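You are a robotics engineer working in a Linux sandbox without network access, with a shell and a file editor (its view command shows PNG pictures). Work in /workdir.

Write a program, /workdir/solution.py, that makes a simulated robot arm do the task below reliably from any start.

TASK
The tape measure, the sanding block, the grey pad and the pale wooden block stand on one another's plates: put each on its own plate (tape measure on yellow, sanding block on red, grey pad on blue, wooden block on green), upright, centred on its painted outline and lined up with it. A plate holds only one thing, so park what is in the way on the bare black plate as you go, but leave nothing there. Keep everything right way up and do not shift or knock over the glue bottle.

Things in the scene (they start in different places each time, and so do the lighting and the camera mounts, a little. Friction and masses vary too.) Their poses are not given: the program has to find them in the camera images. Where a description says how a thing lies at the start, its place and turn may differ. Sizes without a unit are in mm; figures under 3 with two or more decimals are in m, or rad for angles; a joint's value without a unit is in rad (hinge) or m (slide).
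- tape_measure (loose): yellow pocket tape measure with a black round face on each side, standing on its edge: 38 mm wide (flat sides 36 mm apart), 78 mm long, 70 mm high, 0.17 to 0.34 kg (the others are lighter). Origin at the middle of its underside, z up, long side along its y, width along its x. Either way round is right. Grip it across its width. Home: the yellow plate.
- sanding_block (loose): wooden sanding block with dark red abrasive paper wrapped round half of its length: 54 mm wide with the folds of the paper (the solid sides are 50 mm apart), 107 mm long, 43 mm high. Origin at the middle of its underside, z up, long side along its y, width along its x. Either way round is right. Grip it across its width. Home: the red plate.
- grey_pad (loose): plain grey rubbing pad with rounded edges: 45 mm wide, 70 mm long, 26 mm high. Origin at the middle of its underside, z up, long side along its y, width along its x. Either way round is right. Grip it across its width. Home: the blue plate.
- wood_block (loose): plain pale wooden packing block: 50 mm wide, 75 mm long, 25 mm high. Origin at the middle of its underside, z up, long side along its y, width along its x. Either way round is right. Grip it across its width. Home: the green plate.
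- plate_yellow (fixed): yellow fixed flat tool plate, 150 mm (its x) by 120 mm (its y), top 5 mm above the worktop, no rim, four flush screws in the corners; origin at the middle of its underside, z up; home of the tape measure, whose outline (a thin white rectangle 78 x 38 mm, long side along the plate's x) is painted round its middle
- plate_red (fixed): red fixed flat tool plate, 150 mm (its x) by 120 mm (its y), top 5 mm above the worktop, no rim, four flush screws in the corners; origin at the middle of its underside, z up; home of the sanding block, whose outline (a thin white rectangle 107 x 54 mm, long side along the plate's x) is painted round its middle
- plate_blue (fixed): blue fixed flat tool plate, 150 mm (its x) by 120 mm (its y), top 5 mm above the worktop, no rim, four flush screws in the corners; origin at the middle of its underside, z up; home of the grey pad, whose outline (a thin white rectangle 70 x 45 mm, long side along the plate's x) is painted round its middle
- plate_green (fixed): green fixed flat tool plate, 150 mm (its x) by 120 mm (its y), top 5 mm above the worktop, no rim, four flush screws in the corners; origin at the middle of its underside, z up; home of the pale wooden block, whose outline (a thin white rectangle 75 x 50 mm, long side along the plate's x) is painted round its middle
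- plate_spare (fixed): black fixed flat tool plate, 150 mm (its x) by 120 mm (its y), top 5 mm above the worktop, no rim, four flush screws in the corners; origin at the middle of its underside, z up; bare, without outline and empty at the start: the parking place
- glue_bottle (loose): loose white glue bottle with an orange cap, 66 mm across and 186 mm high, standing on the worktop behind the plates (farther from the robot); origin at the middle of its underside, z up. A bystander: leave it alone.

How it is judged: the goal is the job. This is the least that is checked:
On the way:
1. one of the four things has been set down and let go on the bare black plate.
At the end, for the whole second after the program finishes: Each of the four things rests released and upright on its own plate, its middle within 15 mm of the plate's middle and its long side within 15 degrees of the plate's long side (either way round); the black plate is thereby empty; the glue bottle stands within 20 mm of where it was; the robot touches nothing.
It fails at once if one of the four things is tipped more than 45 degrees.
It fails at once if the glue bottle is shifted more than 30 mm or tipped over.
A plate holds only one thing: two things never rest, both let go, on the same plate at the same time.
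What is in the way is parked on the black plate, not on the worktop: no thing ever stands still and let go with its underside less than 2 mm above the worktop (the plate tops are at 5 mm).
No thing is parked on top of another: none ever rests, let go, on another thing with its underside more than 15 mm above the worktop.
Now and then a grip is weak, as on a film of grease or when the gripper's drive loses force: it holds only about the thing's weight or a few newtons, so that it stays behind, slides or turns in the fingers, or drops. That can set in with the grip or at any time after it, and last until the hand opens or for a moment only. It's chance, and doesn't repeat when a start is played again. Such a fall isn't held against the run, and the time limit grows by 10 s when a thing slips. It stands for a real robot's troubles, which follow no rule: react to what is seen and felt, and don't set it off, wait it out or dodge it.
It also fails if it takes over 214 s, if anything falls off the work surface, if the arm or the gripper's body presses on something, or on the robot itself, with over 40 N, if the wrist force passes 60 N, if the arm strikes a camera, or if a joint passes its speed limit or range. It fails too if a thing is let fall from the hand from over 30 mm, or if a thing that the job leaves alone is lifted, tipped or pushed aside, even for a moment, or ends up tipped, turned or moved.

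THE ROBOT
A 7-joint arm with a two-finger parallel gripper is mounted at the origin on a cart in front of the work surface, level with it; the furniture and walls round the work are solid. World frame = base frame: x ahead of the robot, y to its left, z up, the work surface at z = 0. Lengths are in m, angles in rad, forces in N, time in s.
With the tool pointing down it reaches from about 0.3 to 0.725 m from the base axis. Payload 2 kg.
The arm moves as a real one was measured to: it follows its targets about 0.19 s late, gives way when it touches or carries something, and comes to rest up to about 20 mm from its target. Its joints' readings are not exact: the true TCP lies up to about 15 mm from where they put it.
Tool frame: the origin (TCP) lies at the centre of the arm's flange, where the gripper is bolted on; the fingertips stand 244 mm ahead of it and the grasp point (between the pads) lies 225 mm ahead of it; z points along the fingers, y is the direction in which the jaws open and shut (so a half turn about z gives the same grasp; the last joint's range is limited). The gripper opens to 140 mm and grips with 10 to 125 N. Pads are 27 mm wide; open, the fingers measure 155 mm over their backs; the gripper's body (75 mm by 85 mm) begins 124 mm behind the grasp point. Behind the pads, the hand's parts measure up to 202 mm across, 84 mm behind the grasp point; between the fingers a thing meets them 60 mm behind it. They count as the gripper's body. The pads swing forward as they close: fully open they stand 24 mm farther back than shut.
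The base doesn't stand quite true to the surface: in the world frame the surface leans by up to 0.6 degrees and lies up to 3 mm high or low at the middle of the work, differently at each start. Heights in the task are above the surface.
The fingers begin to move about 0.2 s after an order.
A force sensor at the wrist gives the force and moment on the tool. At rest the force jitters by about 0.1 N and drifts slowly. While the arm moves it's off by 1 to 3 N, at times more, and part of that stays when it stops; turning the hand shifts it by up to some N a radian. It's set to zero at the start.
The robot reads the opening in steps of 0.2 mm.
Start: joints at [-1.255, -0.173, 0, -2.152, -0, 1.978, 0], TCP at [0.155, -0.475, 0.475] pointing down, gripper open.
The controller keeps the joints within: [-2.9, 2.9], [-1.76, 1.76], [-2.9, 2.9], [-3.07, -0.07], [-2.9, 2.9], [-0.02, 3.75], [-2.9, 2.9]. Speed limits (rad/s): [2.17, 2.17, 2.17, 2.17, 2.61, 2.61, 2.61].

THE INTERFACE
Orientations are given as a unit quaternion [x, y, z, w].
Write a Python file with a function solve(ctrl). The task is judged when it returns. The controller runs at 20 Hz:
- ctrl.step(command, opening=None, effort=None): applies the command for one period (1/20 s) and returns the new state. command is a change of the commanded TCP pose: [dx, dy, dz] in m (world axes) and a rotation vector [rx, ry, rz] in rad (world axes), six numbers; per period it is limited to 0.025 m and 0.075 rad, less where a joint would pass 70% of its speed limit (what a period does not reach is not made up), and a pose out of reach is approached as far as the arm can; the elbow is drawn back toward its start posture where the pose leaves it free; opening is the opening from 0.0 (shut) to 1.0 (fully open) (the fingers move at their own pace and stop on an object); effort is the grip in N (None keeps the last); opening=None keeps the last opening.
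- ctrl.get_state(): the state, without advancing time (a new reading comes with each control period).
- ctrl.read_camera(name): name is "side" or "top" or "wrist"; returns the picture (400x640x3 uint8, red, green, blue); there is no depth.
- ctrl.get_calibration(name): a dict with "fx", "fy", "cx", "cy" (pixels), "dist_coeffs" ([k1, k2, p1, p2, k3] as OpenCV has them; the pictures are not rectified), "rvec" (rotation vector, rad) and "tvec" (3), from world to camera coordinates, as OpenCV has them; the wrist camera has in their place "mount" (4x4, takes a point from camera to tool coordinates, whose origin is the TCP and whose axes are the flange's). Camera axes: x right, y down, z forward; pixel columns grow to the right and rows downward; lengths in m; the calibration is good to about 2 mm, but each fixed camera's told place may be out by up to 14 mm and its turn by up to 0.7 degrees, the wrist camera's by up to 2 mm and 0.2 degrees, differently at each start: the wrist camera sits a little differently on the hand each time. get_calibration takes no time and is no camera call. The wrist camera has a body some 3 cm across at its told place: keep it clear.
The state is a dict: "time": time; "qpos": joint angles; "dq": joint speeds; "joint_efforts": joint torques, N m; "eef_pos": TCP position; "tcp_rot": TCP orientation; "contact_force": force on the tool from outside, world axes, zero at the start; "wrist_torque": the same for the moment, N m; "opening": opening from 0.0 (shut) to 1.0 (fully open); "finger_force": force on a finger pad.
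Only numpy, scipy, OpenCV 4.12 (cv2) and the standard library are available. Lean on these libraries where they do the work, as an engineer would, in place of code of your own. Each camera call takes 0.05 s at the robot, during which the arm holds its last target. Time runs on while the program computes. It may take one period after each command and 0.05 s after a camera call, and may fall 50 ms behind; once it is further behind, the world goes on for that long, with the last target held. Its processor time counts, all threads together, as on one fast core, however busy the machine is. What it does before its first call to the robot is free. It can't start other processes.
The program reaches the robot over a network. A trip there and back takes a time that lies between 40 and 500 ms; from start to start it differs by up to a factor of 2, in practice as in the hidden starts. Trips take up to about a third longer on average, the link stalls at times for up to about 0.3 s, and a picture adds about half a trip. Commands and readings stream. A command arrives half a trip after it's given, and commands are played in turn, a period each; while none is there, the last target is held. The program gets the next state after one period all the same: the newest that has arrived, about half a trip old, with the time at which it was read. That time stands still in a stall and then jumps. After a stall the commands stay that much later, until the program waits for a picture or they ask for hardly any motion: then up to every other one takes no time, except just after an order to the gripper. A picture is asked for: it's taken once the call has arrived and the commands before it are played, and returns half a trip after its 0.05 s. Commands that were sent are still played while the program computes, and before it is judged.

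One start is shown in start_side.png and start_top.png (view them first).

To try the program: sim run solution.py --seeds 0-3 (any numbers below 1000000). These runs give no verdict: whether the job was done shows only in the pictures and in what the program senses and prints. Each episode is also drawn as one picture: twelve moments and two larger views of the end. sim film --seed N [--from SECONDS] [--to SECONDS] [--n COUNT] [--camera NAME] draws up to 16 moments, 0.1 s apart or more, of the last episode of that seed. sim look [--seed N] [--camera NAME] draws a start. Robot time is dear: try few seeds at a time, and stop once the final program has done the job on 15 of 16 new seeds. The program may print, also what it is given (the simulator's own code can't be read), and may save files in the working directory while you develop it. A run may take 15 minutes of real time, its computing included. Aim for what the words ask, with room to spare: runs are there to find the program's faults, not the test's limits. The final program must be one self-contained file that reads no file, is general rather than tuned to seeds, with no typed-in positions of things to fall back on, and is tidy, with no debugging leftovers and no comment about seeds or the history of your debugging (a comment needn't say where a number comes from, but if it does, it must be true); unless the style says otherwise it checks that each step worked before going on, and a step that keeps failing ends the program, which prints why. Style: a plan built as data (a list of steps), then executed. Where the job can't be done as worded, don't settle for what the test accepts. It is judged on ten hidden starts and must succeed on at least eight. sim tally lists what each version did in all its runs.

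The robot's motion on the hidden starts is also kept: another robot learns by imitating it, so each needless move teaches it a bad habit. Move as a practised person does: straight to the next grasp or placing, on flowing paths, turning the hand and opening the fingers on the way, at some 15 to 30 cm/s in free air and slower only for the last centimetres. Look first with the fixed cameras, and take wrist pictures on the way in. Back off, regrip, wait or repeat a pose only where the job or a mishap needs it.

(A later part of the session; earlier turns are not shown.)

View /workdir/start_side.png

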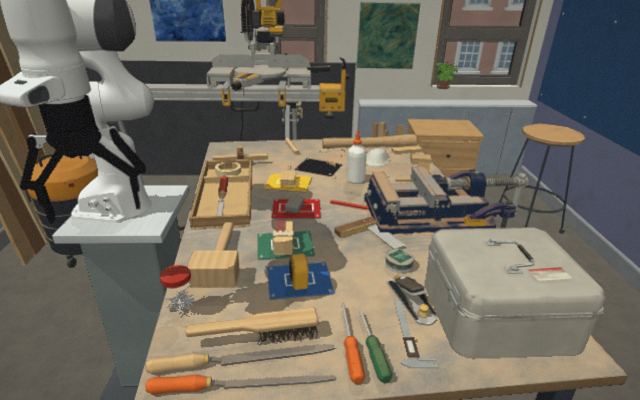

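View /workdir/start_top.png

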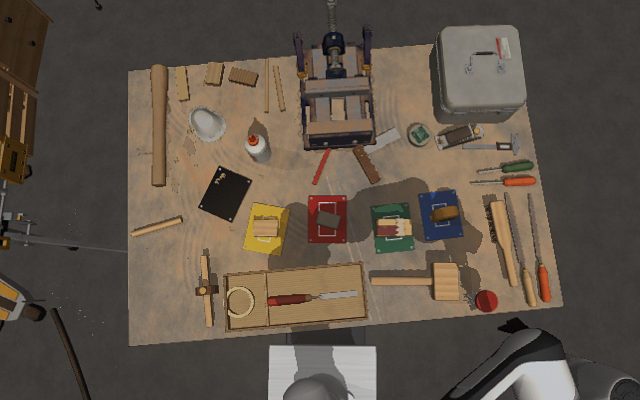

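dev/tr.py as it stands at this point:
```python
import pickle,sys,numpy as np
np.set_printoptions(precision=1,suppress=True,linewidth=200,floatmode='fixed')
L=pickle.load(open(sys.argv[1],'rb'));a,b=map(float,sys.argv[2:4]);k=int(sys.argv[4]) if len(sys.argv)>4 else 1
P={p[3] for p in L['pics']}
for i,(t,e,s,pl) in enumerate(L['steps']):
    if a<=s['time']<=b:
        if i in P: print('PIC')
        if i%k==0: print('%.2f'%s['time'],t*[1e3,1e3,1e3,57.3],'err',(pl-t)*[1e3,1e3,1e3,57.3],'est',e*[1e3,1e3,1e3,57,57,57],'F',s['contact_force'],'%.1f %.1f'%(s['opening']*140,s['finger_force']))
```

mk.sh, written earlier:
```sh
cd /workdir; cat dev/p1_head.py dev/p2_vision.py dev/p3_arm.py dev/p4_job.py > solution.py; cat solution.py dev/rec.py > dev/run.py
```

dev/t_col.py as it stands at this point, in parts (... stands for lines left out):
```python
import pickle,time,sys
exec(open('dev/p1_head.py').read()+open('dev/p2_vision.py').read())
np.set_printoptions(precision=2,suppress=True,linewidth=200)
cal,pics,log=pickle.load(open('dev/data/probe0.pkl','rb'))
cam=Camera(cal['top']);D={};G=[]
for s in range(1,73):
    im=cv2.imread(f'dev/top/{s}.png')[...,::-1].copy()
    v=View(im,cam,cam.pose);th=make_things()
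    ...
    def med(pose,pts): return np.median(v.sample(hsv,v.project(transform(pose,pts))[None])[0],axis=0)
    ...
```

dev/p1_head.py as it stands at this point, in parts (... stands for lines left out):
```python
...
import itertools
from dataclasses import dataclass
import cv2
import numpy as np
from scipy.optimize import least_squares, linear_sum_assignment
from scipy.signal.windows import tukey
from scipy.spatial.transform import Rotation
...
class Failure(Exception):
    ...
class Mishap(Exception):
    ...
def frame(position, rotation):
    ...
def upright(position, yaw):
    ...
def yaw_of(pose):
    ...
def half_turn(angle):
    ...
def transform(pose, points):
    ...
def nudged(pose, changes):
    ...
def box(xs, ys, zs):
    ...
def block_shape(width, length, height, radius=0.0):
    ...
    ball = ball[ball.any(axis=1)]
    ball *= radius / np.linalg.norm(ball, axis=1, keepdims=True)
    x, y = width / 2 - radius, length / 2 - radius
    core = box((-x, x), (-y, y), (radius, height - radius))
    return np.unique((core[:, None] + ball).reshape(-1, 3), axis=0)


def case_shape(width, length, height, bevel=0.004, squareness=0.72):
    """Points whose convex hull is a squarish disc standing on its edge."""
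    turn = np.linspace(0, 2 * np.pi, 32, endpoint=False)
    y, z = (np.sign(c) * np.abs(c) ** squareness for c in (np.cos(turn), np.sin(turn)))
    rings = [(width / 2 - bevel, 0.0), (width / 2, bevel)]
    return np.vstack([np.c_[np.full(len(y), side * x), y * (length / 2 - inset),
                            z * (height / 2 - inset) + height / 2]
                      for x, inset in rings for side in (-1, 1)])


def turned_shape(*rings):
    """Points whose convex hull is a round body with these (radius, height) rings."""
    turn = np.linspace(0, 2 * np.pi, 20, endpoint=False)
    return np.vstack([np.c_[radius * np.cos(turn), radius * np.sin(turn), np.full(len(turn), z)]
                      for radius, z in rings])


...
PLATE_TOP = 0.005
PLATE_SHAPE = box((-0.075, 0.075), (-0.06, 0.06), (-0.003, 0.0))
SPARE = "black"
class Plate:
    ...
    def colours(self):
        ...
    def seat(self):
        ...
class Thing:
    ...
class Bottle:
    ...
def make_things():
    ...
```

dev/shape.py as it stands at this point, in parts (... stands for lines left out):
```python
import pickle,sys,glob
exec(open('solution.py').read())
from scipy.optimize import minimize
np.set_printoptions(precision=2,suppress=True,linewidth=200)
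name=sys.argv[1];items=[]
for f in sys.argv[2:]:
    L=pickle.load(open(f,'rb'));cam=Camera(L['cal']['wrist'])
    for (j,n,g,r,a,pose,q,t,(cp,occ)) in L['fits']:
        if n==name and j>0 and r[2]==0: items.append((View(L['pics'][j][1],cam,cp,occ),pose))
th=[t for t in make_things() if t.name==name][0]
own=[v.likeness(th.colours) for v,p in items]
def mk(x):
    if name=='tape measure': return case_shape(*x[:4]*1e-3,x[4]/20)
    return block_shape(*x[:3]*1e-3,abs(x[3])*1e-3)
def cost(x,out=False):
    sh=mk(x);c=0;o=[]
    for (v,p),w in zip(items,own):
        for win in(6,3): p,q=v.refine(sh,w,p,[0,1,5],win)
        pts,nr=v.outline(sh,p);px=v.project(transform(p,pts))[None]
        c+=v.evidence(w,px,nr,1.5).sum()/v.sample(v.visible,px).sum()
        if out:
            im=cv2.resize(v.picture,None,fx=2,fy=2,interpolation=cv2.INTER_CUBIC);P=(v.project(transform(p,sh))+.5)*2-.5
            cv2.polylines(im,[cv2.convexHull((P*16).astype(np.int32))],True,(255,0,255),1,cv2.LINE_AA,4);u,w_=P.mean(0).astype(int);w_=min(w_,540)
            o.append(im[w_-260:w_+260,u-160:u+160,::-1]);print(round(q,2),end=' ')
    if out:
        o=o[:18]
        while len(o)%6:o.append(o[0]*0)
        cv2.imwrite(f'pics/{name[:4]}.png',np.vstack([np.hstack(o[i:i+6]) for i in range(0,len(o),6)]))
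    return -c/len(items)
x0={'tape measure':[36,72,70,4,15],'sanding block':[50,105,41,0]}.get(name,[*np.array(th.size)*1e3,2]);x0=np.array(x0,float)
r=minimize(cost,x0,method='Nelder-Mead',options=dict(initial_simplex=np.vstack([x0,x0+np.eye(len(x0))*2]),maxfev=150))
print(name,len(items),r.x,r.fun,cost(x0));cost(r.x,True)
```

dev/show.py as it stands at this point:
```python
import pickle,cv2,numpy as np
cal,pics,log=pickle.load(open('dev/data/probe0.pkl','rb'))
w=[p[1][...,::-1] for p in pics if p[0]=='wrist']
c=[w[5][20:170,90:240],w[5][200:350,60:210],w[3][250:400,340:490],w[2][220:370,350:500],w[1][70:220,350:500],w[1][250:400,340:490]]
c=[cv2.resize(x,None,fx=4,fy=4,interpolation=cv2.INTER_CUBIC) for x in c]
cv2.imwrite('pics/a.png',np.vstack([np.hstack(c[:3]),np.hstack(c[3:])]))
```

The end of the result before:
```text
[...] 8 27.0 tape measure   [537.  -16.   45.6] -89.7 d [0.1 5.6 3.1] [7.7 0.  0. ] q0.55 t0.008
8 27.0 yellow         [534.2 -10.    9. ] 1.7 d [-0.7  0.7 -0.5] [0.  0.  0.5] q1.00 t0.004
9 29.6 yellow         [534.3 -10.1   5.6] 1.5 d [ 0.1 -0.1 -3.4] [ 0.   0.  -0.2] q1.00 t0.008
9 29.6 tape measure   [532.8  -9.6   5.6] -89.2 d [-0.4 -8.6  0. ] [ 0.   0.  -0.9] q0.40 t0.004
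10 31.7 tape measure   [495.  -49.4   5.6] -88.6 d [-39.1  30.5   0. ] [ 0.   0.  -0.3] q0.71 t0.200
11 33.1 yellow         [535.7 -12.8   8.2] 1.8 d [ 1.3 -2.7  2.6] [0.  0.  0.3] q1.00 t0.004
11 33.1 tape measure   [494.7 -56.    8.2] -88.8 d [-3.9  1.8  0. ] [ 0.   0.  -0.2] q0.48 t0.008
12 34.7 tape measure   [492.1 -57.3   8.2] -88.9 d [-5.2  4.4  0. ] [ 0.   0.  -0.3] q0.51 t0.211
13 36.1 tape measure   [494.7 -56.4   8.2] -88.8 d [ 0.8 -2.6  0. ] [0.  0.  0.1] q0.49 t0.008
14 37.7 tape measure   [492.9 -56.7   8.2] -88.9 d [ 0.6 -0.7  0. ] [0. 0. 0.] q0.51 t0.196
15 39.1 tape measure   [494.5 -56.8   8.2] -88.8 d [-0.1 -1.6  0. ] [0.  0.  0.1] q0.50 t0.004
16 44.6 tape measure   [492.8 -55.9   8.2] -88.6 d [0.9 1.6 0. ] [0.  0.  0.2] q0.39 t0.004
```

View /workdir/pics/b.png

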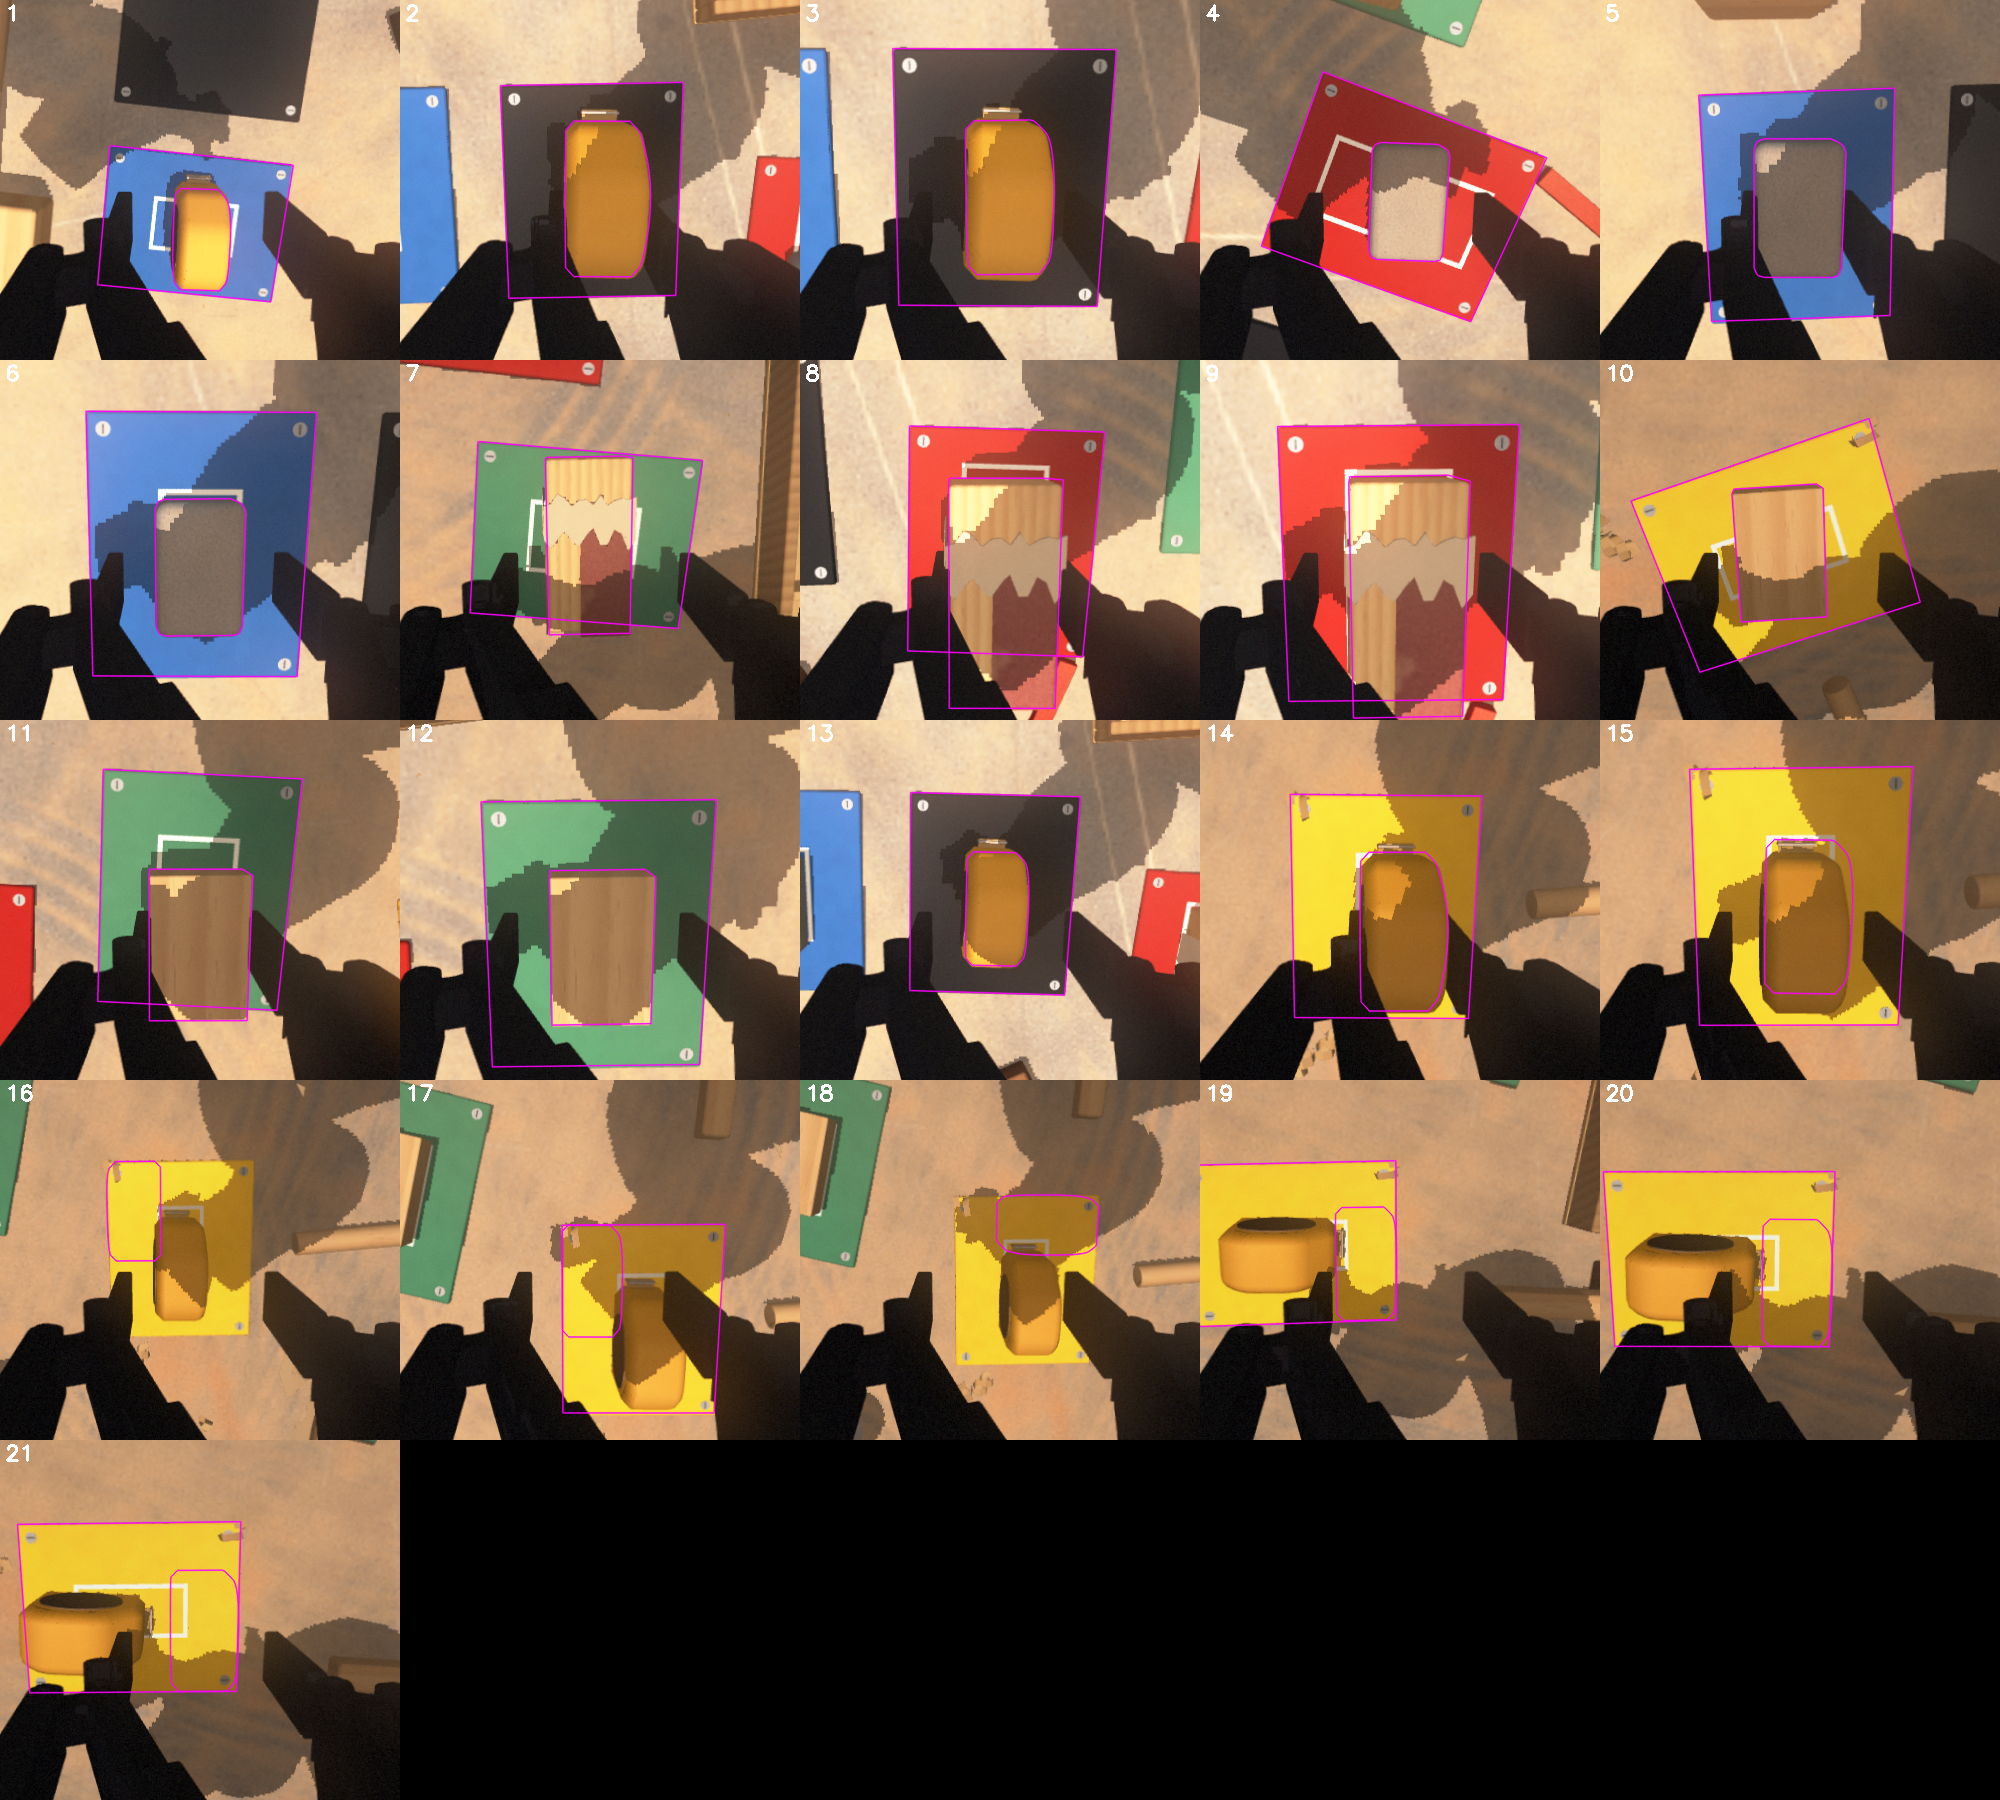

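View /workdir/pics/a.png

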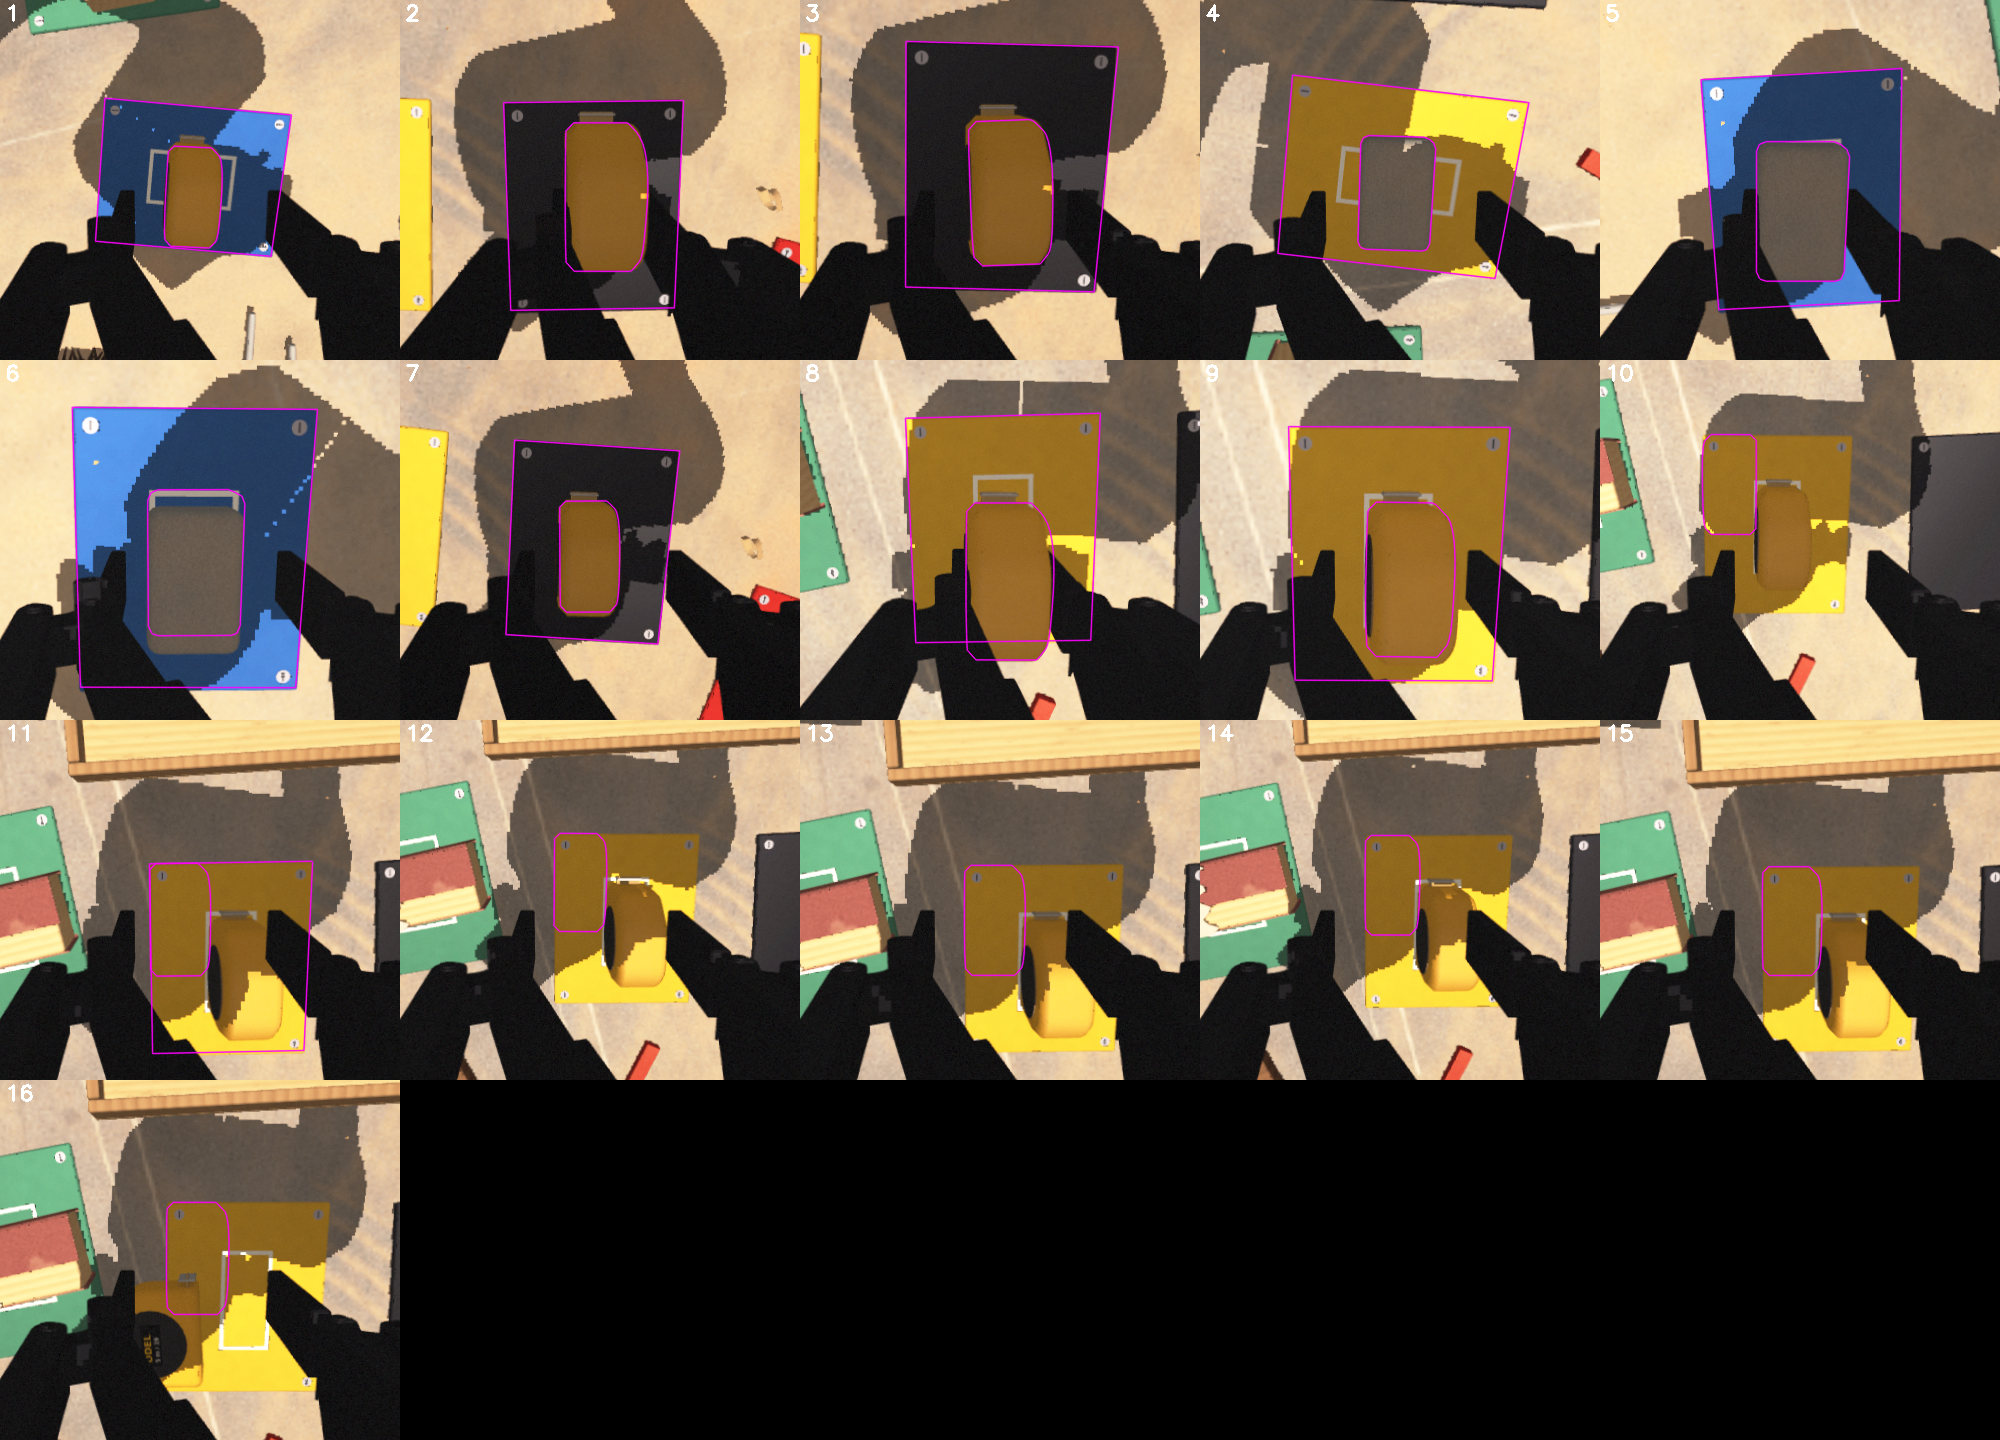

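```bash
cd /workdir; python3 - <<'E'
s=open('dev/p1_head.py').read()
a=s.index('def case_shape');b=s.index('def turned_shape')
s=s[:a]+'''def case_shape(width, length, height, bevel=0.004, top=0.8, foot=0.5):
    """Points whose convex hull is a squarish disc on its edge, squarer at the foot."""
    turn = np.linspace(0, 2 * np.pi, 32, endpoint=False)
    power = np.where(np.sin(turn) > 0, top, foot)
    y, z = (np.sign(c) * np.abs(c) ** power for c in (np.cos(turn), np.sin(turn)))
    rings = [(width / 2 - bevel, 0.0), (width / 2, bevel)]
    return np.vstack([np.c_[np.full(len(y), side * x), y * (length / 2 - inset),
                            z * (height / 2 - inset) + height / 2]
                      for x, inset in rings for side in (-1, 1)])


'''+s[b:]
open('dev/p1_head.py','w').write(s)
s=open('dev/shape.py').read()
s=s.replace("x[4]/20)","x[4]/20,x[5]/20)").replace("[36,72,70,4,15]","[36,73,70,4,16,10]").replace("if n==name and j>0 and r[2]==0:","if n==name and j>0 and r[2]==0 and q>.6 and r[0]<.03 and not(name[0]=='t' and any(x[0]==j and x[1]=='yellow' for x in L['fits'])) and not ('5305' in f and j in(1,4,7,13,16,19)):").replace("maxfev=150","maxfev=250")
open('dev/shape.py','w').write(s)
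E
sh dev/mk.sh; for n in "tape measure" "sanding block" "grey pad" "wooden block"; do OMP_NUM_THREADS=1 python3 dev/shape.py "$n" dev/data/r*.pkl & done; wait; python3 -c "
import cv2,numpy as np
cv2.imwrite('pics/a.png',np.vstack([cv2.imread('pics/tape.png'),cv2.imread('pics/sand.png')]))"
```

View /workdir/pics/a.png

```bash
cd /workdir; python3 dev/tr.py dev/data/r2196448_9.pkl 11.5 21.2 2
```

```text
sanding block 4 [ 53.44 105.4   42.43  -1.62] -0.5364977717399597 -0.45487437
0.8 0.75 0.77 0.8 grey pad 7 [45.29 70.2  27.01  5.29] -0.7219176292419434 -0.6456905
1.0 0.99 1.0 1.0 0.79 0.97 0.84 tape measure 7 [35.89 75.51 70.57  4.72 15.57  9.05] -0.559645414352417 -0.5090264
1.0 1.0 0.94 0.96 0.93 0.98 0.93 wooden block 10 [50.19 74.56 27.41 -0.02] -0.7250295877456665 -0.59076166
1.0 1.0 1.0 1.0 1.0 0.98 1.0 1.0 1.0 1.0
```

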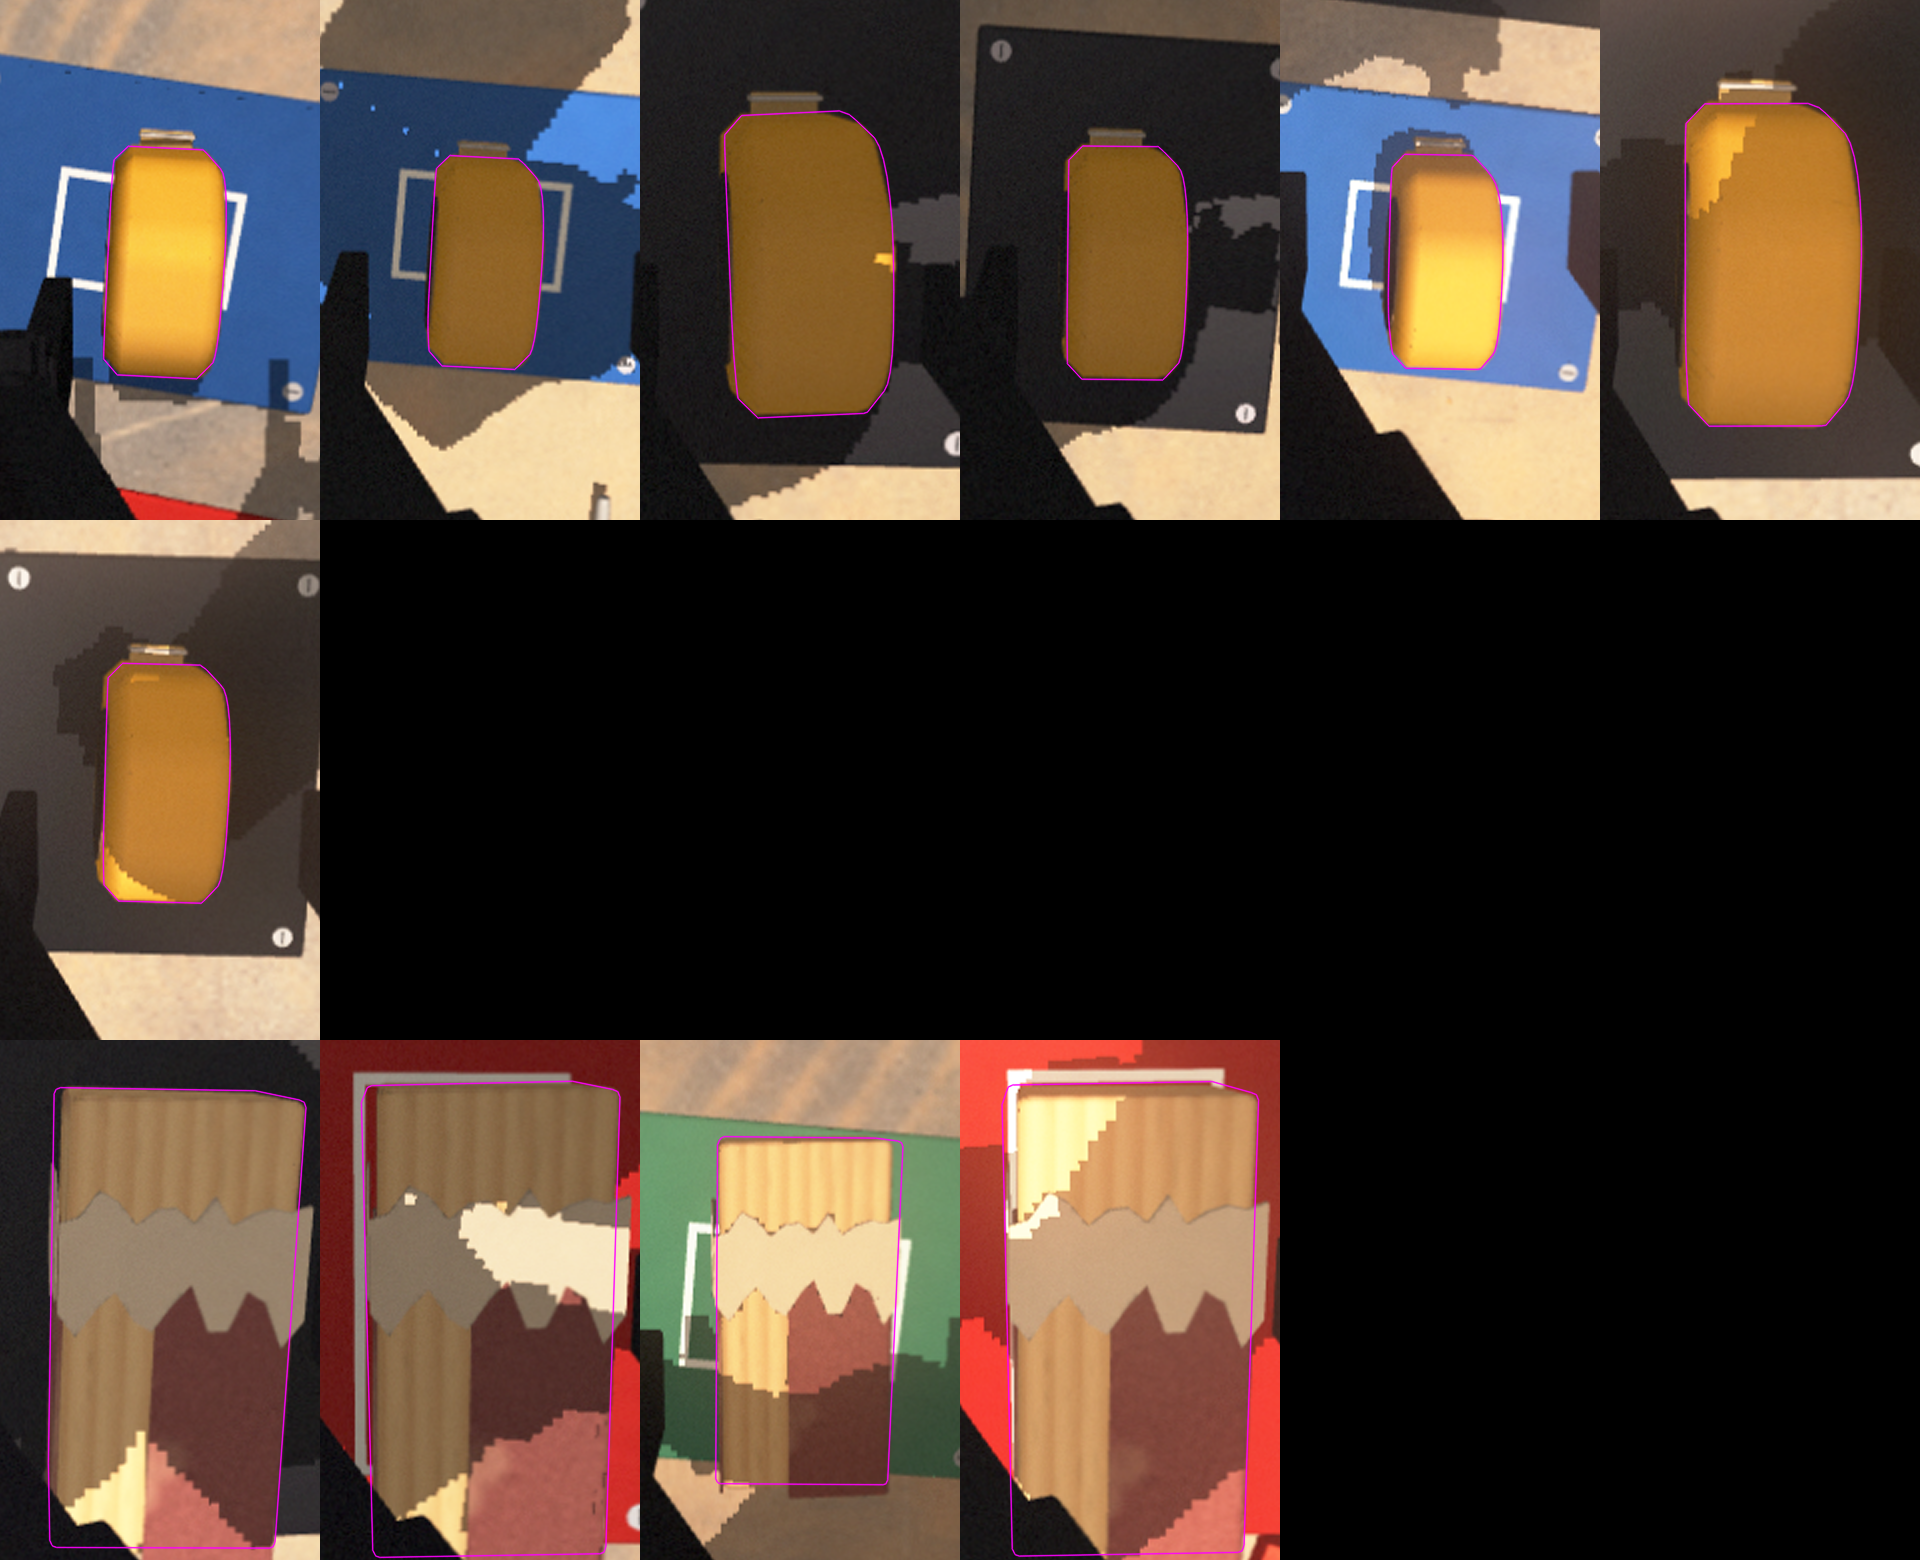

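```text
11.51 [584.5 178.7 131.6 -61.2] err [ 51.3 116.3  -9.5  20.2] est [-2.8 -5.2 -1.7 -0.5 -0.4 -0.9] F [0.6 1.4 1.1] 82.1 0.0
11.60 [578.0 152.0 131.6 -65.9] err [ 50.3 115.6  -2.2  21.0] est [-2.8 -5.2 -1.7 -0.5 -0.5 -0.9] F [0.1 0.5 1.0] 82.1 0.0
11.71 [571.5 125.3 131.6 -70.6] err [ 45.9 109.0   0.3  20.8] est [-2.8 -5.2 -1.7 -0.5 -0.5 -0.9] F [0.1 0.8 0.8] 82.1 0.0
11.79 [565.0  98.6 131.6 -75.3] err [ 45.0 111.2  -0.5  21.6] est [-2.8 -5.1 -1.7 -0.5 -0.5 -0.9] F [-0.0  0.2  1.1] 82.1 0.0
11.89 [558.5  71.9 131.6 -79.9] err [ 43.1 109.5  -2.4  21.6] est [-2.8 -5.2 -2.0 -0.6 -0.4 -0.9] F [ 0.0 -0.3  0.1] 68.4 0.0
12.01 [552.0  45.2 131.6 -84.6] err [ 40.4 103.8  -4.1  20.9] est [-2.8 -5.2 -2.7 -0.7 -0.3 -0.9] F [-0.2 -0.1  0.3] 67.9 0.0
12.10 [545.8  19.7 131.6 -89.1] err [ 39.6 104.1  -4.6  21.0] est [-2.8 -5.2 -3.6 -0.7 -0.2 -0.9] F [-0.0  0.6 -0.5] 67.9 0.0
12.20 [541.0  -0.2 131.6 -92.6] err [36.8 96.4 -4.4 19.8] est [-2.8 -5.2 -4.4 -0.8 -0.1 -0.9] F [ 0.6 -0.7 -0.0] 67.9 0.0
12.31 [538.3 -11.3 131.6 -94.5] err [31.2 77.7 -3.7 16.7] est [-2.8 -5.2 -4.8 -0.8 -0.0 -0.9] F [ 0.6 -0.2 -0.2] 67.9 0.0
12.40 [537.4 -14.7 131.6 -95.1] err [25.0 56.2 -2.8 13.0] est [-2.7 -5.2 -5.0 -0.9  0.1 -0.9] F [-0.1  0.3  0.4] 67.9 0.0
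12.50 [537.4 -14.9 131.6 -95.1] err [17.5 31.2 -1.6  8.8] est [-2.7 -5.2 -5.1 -0.9  0.2 -0.9] F [ 0.4 -2.2 -0.2] 67.9 0.0
12.59 [537.4 -14.9 131.6 -95.1] err [11.6 12.9 -0.5  5.8] est [-2.7 -5.2 -5.1 -0.9  0.3 -0.8] F [-0.5 -2.4 -0.7] 67.9 0.0
12.70 [537.4 -14.9 131.6 -95.1] err [6.6 0.4 0.5 3.6] est [-2.7 -5.2 -5.0 -1.0  0.4 -0.8] F [-0.4 -2.5  0.6] 67.9 0.0
PIC
13.15 [535.7 -15.6 131.0 -95.3] err [5.1 1.2 0.4 2.5] est [ 0.2 -5.2 -4.9 -1.0  1.2  1.1] F [ 0.0 -0.4 -0.0] 67.9 0.0
13.25 [532.5 -16.9 127.9 -95.7] err [8.3 2.6 3.4 2.8] est [ 0.4 -5.1 -5.0 -1.0  1.2  1.2] F [-0.4 -0.4  0.2] 67.9 0.0
13.34 [532.1 -17.1 120.4 -95.7] err [ 8.7  2.7 10.8  2.8] est [ 0.5 -4.9 -5.1 -1.0  1.2  1.3] F [ 0.1 -0.5 -0.0] 67.9 0.0
13.45 [532.1 -17.1 108.8 -95.7] err [ 8.7  2.7 21.8  1.6] est [ 0.6 -4.9 -5.2 -1.0  1.2  1.2] F [-0.2 -0.5  0.1] 67.9 0.0
13.56 [532.1 -17.1  94.4 -95.7] err [ 5.4  2.2 34.5  0.8] est [ 0.4 -4.8 -5.5 -1.0  1.2  0.9] F [-0.2 -0.2  0.3] 67.9 0.0
13.66 [532.1 -17.1  79.7 -95.7] err [ 2.6  1.3 46.3  0.4] est [ 0.8 -4.7 -5.9 -1.0  1.2  1.1] F [ 0.2 -0.3  0.8] 67.9 0.0
13.75 [532.1 -17.1  66.4 -95.7] err [ 0.7  0.7 54.3  0.3] est [ 1.2 -4.6 -6.0 -1.0  1.2  1.2] F [ 0.2 -0.6  0.1] 67.9 0.0
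13.86 [532.1 -17.1  56.7 -95.7] err [-2.1  0.9 54.8  0.2] est [ 0.9 -4.5 -6.0 -1.0  1.2  1.3] F [-0.1 -0.9  0.3] 67.9 0.0
13.94 [532.1 -17.1  51.5 -95.7] err [-3.6  1.4 50.5  0.1] est [ 0.1 -4.3 -5.9 -1.0  1.2  1.3] F [-0.1 -0.1  0.5] 67.9 0.0
14.05 [532.1 -17.1  50.0 -95.7] err [-5.1  1.8 37.1 -0.0] est [-0.9 -4.0 -5.9 -1.0  1.1  1.2] F [ 0.1 -0.2  0.3] 67.9 0.0
14.15 [532.1 -17.1  49.9 -95.7] err [-6.1  1.8 23.5 -0.2] est [-1.9 -3.7 -5.9 -1.0  1.1  1.2] F [ 0.4 -0.5 -0.2] 67.9 0.0
14.25 [532.1 -17.1  49.9 -95.7] err [-6.3  1.5 12.6 -0.3] est [-2.8 -3.5 -5.9 -0.9  1.1  1.1] F [-0.2 -0.4 -0.8] 67.9 0.0
14.33 [532.1 -17.1  49.9 -95.7] err [-6.1  1.2  6.9 -0.3] est [-3.5 -3.4 -5.9 -0.9  1.1  1.1] F [ 0.1  0.2 -0.7] 67.9 0.0
14.45 [532.1 -17.1  49.9 -95.7] err [-6.0  0.8  3.5 -0.3] est [-4.2 -3.3 -5.9 -0.9  1.1  1.1] F [-0.0 -0.3 -0.4] 67.9 0.0
14.56 [532.1 -17.1  49.9 -95.7] err [-5.7  0.7  3.4 -0.4] est [-5.0 -3.3 -5.5 -0.9  1.1  1.0] F [-0.1 -0.4 -0.1] 67.9 0.0
14.65 [532.1 -17.1  49.9 -95.7] err [-5.5  0.6  3.4 -0.4] est [-5.8 -3.2 -4.8 -0.9  1.1  1.0] F [ 0.0 -0.3  0.3] 67.9 0.0
14.75 [532.1 -17.1  49.9 -95.7] err [-5.3  0.7  3.5 -0.4] est [-6.5 -3.1 -4.1 -0.9  1.1  0.9] F [ 0.2 -0.4  0.1] 67.9 0.0
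14.85 [532.1 -17.1  49.9 -95.7] err [-4.9  0.9  3.7 -0.4] est [-7.2 -3.0 -3.6 -0.9  1.1  0.9] F [-0.2 -0.3 -0.1] 67.9 0.0
14.95 [532.1 -17.1  49.9 -95.7] err [-4.5  1.0  4.0 -0.4] est [-7.7 -2.8 -3.2 -0.9  1.1  0.8] F [-0.2 -0.2  0.1] 67.9 0.0
15.05 [532.1 -17.1  49.9 -95.7] err [-4.2  1.2  4.2 -0.4] est [-8.2 -2.7 -2.7 -0.9  1.0  0.8] F [-0.2 -0.1  0.1] 67.9 0.0
15.13 [532.1 -17.1  49.9 -95.7] err [-3.8  1.2  4.2 -0.4] est [-8.7 -2.5 -2.1 -0.9  1.0  0.7] F [-0.5 -0.2  0.2] 67.9 0.0
15.24 [532.1 -17.1  49.9 -95.7] err [-3.3  1.3  3.8 -0.4] est [-8.9 -2.4 -1.8 -0.9  1.0  0.7] F [-0.5 -0.2  0.1] 67.9 0.0
15.35 [532.1 -17.1  49.9 -95.7] err [-2.7  1.3  3.3 -0.4] est [-8.9 -2.4 -1.8 -0.9  1.0  0.7] F [-0.5 -0.0 -0.1] 67.9 0.0
15.45 [532.1 -17.1  49.9 -95.7] err [-2.2  1.2  2.7 -0.4] est [-8.9 -2.4 -1.8 -0.9  1.0  0.7] F [-0.1 -0.3  0.5] 67.9 0.0
15.56 [532.1 -17.1  49.9 -95.7] err [-1.8  1.2  2.0 -0.4] est [-8.9 -2.4 -1.8 -0.9  1.0  0.7] F [-0.5 -0.1  0.4] 67.9 0.0
15.66 [532.1 -17.1  49.9 -95.7] err [-1.5  1.3  1.6 -0.4] est [-8.9 -2.4 -1.8 -0.9  1.0  0.7] F [-0.3 -0.1  0.1] 58.1 0.0
15.75 [532.1 -17.1  49.9 -95.7] err [-1.1  1.3  1.5 -0.4] est [-8.9 -2.4 -1.8 -0.9  1.0  0.7] F [-3.6 -0.4 12.2] 35.6 15.6
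15.86 [532.1 -17.1  50.1 -95.7] err [-0.2  1.3  1.5 -0.4] est [-8.9 -2.2 -1.5 -0.9  1.0  0.6] F [ 0.8  0.1 -1.3] 35.1 39.7
15.95 [532.1 -17.0  54.0 -95.6] err [-0.2  1.2 -2.5 -0.5] est [-9.0 -1.9 -1.1 -0.8  1.0  0.6] F [-0.6 -0.2  1.1] 35.1 40.1
16.05 [532.2 -15.1  64.7 -94.8] err [ -0.3  -0.7 -13.2  -1.4] est [-9.0 -1.6 -0.9 -0.8  1.0  0.5] F [-0.7 -0.0  1.4] 35.1 40.1
16.15 [532.6  -9.0  78.9 -91.9] err [ -0.6  -6.7 -27.4  -4.3] est [-9.0 -1.5 -0.6 -0.8  1.0  0.4] F [-0.8 -0.1  1.4] 35.1 40.1
16.24 [533.1   1.8  89.6 -86.8] err [ -1.0 -17.5 -38.0  -9.4] est [-9.0 -1.4 -0.5 -0.8  0.9  0.4] F [-0.5 -0.2 -0.6] 35.1 40.0
16.34 [533.9  15.7  93.5 -80.2] err [ -1.1 -31.0 -41.5 -15.9] est [-9.0 -1.2 -0.4 -0.7  0.9  0.3] F [-0.8 -0.7 -2.6] 35.1 39.7
16.45 [534.6  30.2  93.8 -73.3] err [  1.8 -42.4 -38.5 -21.9] est [-8.5 -0.8 -0.5 -0.7  0.9  0.3] F [-0.3 -1.2 -3.9] 35.1 39.7
16.55 [535.4  44.8  93.8 -66.5] err [  4.4 -50.0 -31.0 -25.9] est [-7.7 -0.3 -0.6 -0.7  0.9  0.3] F [ 0.2 -1.8 -3.2] 35.1 39.7
16.65 [536.2  59.3  93.8 -59.6] err [  6.6 -53.7 -21.3 -28.0] est [-7.4 -0.1 -0.6 -0.6  0.8  0.3] F [ 0.6 -1.3 -2.1] 35.1 39.7
16.76 [536.9  73.9  93.8 -52.7] err [  7.7 -53.7 -13.3 -28.3] est [-7.3 -0.0 -0.7 -0.6  0.7  0.3] F [-0.7 -1.4 -1.3] 35.1 39.7
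16.79 [537.7  88.4  93.8 -45.8] err [  7.0 -63.5 -11.8 -33.0] est [-7.2 -0.0 -0.9 -0.5  0.7  0.3] F [ 0.0 -1.0 -2.0] 35.1 39.7
16.95 [538.5 103.0  93.8 -38.9] err [  5.1 -55.3 -10.1 -29.3] est [-7.2  0.0 -1.2 -0.4  0.6  0.3] F [ 0.8 -0.7 -2.5] 35.1 39.7
17.05 [539.2 117.6  93.8 -32.1] err [  2.9 -55.4  -9.8 -29.4] est [-7.1  0.0 -3.8 -0.4  0.5  0.3] F [ 0.3  0.6 -2.2] 35.1 39.7
17.15 [540.0 132.0  93.8 -25.2] err [  1.3 -57.9  -8.9 -31.5] est [-7.1  0.1 -5.6 -0.3  0.4  0.3] F [-0.6  0.5 -2.9] 35.1 39.7
17.26 [540.7 144.7  93.8 -19.2] err [  0.1 -61.0  -7.6 -31.9] est [-7.1  0.1 -6.6 -0.3  0.4  0.3] F [ 0.1 -0.3 -2.7] 35.1 39.8
17.36 [541.1 153.2  93.8 -15.2] err [ -0.4 -58.6  -6.0 -29.7] est [-7.1  0.0 -7.2 -0.2  0.3  0.3] F [-0.0  0.1 -2.6] 35.1 39.8
17.46 [541.3 156.9  93.8 -13.5] err [ -0.4 -48.7  -4.0 -24.9] est [-7.1 -0.0 -7.4 -0.1  0.2  0.3] F [ 0.1 -0.3 -3.5] 35.1 39.8
17.56 [541.4 157.6  93.8 -13.2] err [  0.1 -34.3  -1.8 -18.5] est [-7.1 -0.1 -7.5 -0.1  0.2  0.2] F [ 0.7  0.3 -2.2] 35.1 39.8
17.65 [541.4 157.6  93.8 -13.2] err [  0.6 -20.7  -0.1 -12.7] est [-7.1 -0.1 -7.3 -0.0  0.1  0.2] F [ 0.1  0.4 -1.9] 35.1 39.8
17.76 [541.4 157.6  93.8 -13.2] err [ 1.1 -7.5  1.1 -7.2] est [-7.0 -0.2 -7.1  0.0  0.1  0.2] F [-0.3  0.8 -2.8] 35.1 39.8
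PIC
18.29 [541.3 157.9  93.7 -13.1] err [ 2.7  2.5 -0.0 -1.6] est [-4.8  2.2 -7.0  0.7 -0.4 -1.1] F [ 0.2  0.6 -2.0] 35.1 39.7
18.39 [541.0 160.7  91.9 -12.6] err [ 3.1 -0.3  1.7 -2.1] est [-4.7  2.3 -7.0  0.7 -0.4 -1.1] F [ 0.1  0.8 -2.2] 35.1 39.7
18.49 [540.9 162.2  86.2 -12.4] err [ 3.2 -1.7  7.4 -2.3] est [-4.6  2.4 -7.1  0.7 -0.4 -1.2] F [ 0.1  0.7 -2.1] 35.1 39.7
18.57 [540.9 162.2  76.8 -12.4] err [ 2.3 -2.8 16.8 -1.7] est [-4.6  2.4 -7.1  0.7 -0.4 -1.2] F [ 0.1  0.8 -2.8] 35.1 39.7
18.69 [540.9 162.2  65.7 -12.4] err [ 1.1 -2.6 27.4 -0.9] est [-4.9  2.2 -7.1  0.7 -0.4 -1.0] F [ 0.6 -0.1 -1.6] 35.1 39.7
18.79 [540.9 162.2  56.2 -12.4] err [-0.2 -1.1 34.8 -0.5] est [-5.0  2.4 -7.3  0.7 -0.4 -0.9] F [ 0.4  1.0 -1.5] 35.1 39.7
18.89 [540.9 162.2  50.6 -12.4] err [-2.6 -0.4 35.6 -0.2] est [-5.2  2.5 -7.5  0.7 -0.4 -1.0] F [ 0.3  1.0 -2.1] 35.1 39.7
18.97 [540.9 162.2  48.8 -12.4] err [-4.4 -0.6 31.7 -0.2] est [-5.9  2.4 -7.5  0.7 -0.4 -1.1] F [-0.4  1.2 -2.2] 35.1 39.7
18.97 [540.9 162.2  48.7 -12.4] err [-4.4 -0.6 31.8 -0.2] est [-6.7  2.2 -7.5  0.7 -0.3 -1.1] F [-0.4  1.2 -2.2] 35.1 39.7
19.19 [540.9 162.2  48.7 -12.4] err [-4.1 -1.5 10.2 -0.2] est [-7.4  2.0 -7.5  0.7 -0.2 -1.2] F [ 0.2  0.5 -3.0] 35.1 39.7
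19.29 [540.9 162.2  48.7 -12.4] err [-3.7 -1.9  5.2 -0.1] est [-7.8  1.7 -7.5  0.6 -0.1 -1.1] F [ 0.6  0.5 -0.6] 35.1 39.7
19.39 [540.9 162.2  48.7 -12.4] err [-2.5 -1.7  5.7 -0.1] est [-8.0  1.4 -7.4  0.6 -0.0 -1.1] F [ 0.2  0.5 -2.3] 35.1 39.7
19.49 [540.9 162.2  48.7 -12.4] err [-2.4 -1.7  5.2 -0.1] est [-8.1  1.2 -7.0  0.6  0.0 -1.2] F [-0.3  0.4 -0.6] 35.1 40.0
19.58 [540.9 162.2  47.3 -12.4] err [-1.9 -1.6  6.7 -0.1] est [-8.5  1.0 -5.8  0.6  0.1 -1.2] F [-0.4  0.7 -1.5] 35.1 39.8
19.68 [540.9 162.2  45.9 -12.4] err [-1.5 -1.6  8.0 -0.1] est [-8.7  0.8 -4.9  0.6  0.2 -1.2] F [-0.4  0.5 -1.5] 35.1 39.8
19.77 [540.9 162.2  44.5 -12.4] err [-1.0 -1.5  9.4 -0.1] est [-8.9  0.6 -4.1  0.5  0.2 -1.2] F [-0.1  0.4 -1.4] 35.1 39.8
19.86 [540.9 162.2  43.1 -12.4] err [-0.6 -1.4 10.8 -0.1] est [-8.9  0.4 -3.6  0.5  0.3 -1.2] F [-0.4  0.3 -1.7] 35.1 39.8
19.98 [540.9 162.2  41.7 -12.4] err [ 0.1 -1.2 12.1 -0.0] est [-8.8  0.3 -3.0  0.5  0.4 -1.2] F [-0.4  0.5 -0.6] 35.1 39.9
20.07 [540.9 162.2  40.3 -12.4] err [ 0.9 -0.9 13.4 -0.0] est [-8.6  0.2 -2.1  0.4  0.4 -1.2] F [-0.6  0.4  0.7] 35.1 40.0
20.19 [540.9 162.2  38.9 -12.4] err [ 2.2 -0.6 14.7 -0.0] est [-8.3  0.1 -0.9  0.4  0.4 -1.2] F [-0.9  0.4  1.9] 35.1 40.2
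20.28 [540.9 162.2  38.2 -12.4] err [ 3.0 -0.4 15.3  0.0] est [-8.0  0.1 -0.2  0.4  0.4 -1.2] F [-1.2  0.2  2.7] 35.1 40.3
20.39 [540.9 162.2  38.2 -12.4] err [ 4.0 -0.1 15.2  0.0] est [-8.0  0.1 -0.2  0.4  0.4 -1.2] F [-1.3  0.4  3.9] 35.1 40.5
20.49 [540.9 162.2  38.2 -12.4] err [ 4.8  0.2 15.1  0.0] est [-8.0  0.1 -0.2  0.4  0.4 -1.2] F [-1.4  0.4  5.3] 35.1 40.6
20.58 [540.9 162.2  38.2 -12.4] err [ 5.6  0.4 15.0  0.1] est [-8.0  0.1 -0.2  0.4  0.4 -1.2] F [-1.5  0.1  6.4] 35.1 40.7
PIC
21.16 [540.9 162.2  38.3 -12.4] err [ 4.4 -0.3 -0.9  0.1] est [-7.4  0.1 -0.2  0.4  0.5 -1.2] F [-0.1  0.6 -0.5] 67.9 0.0
```

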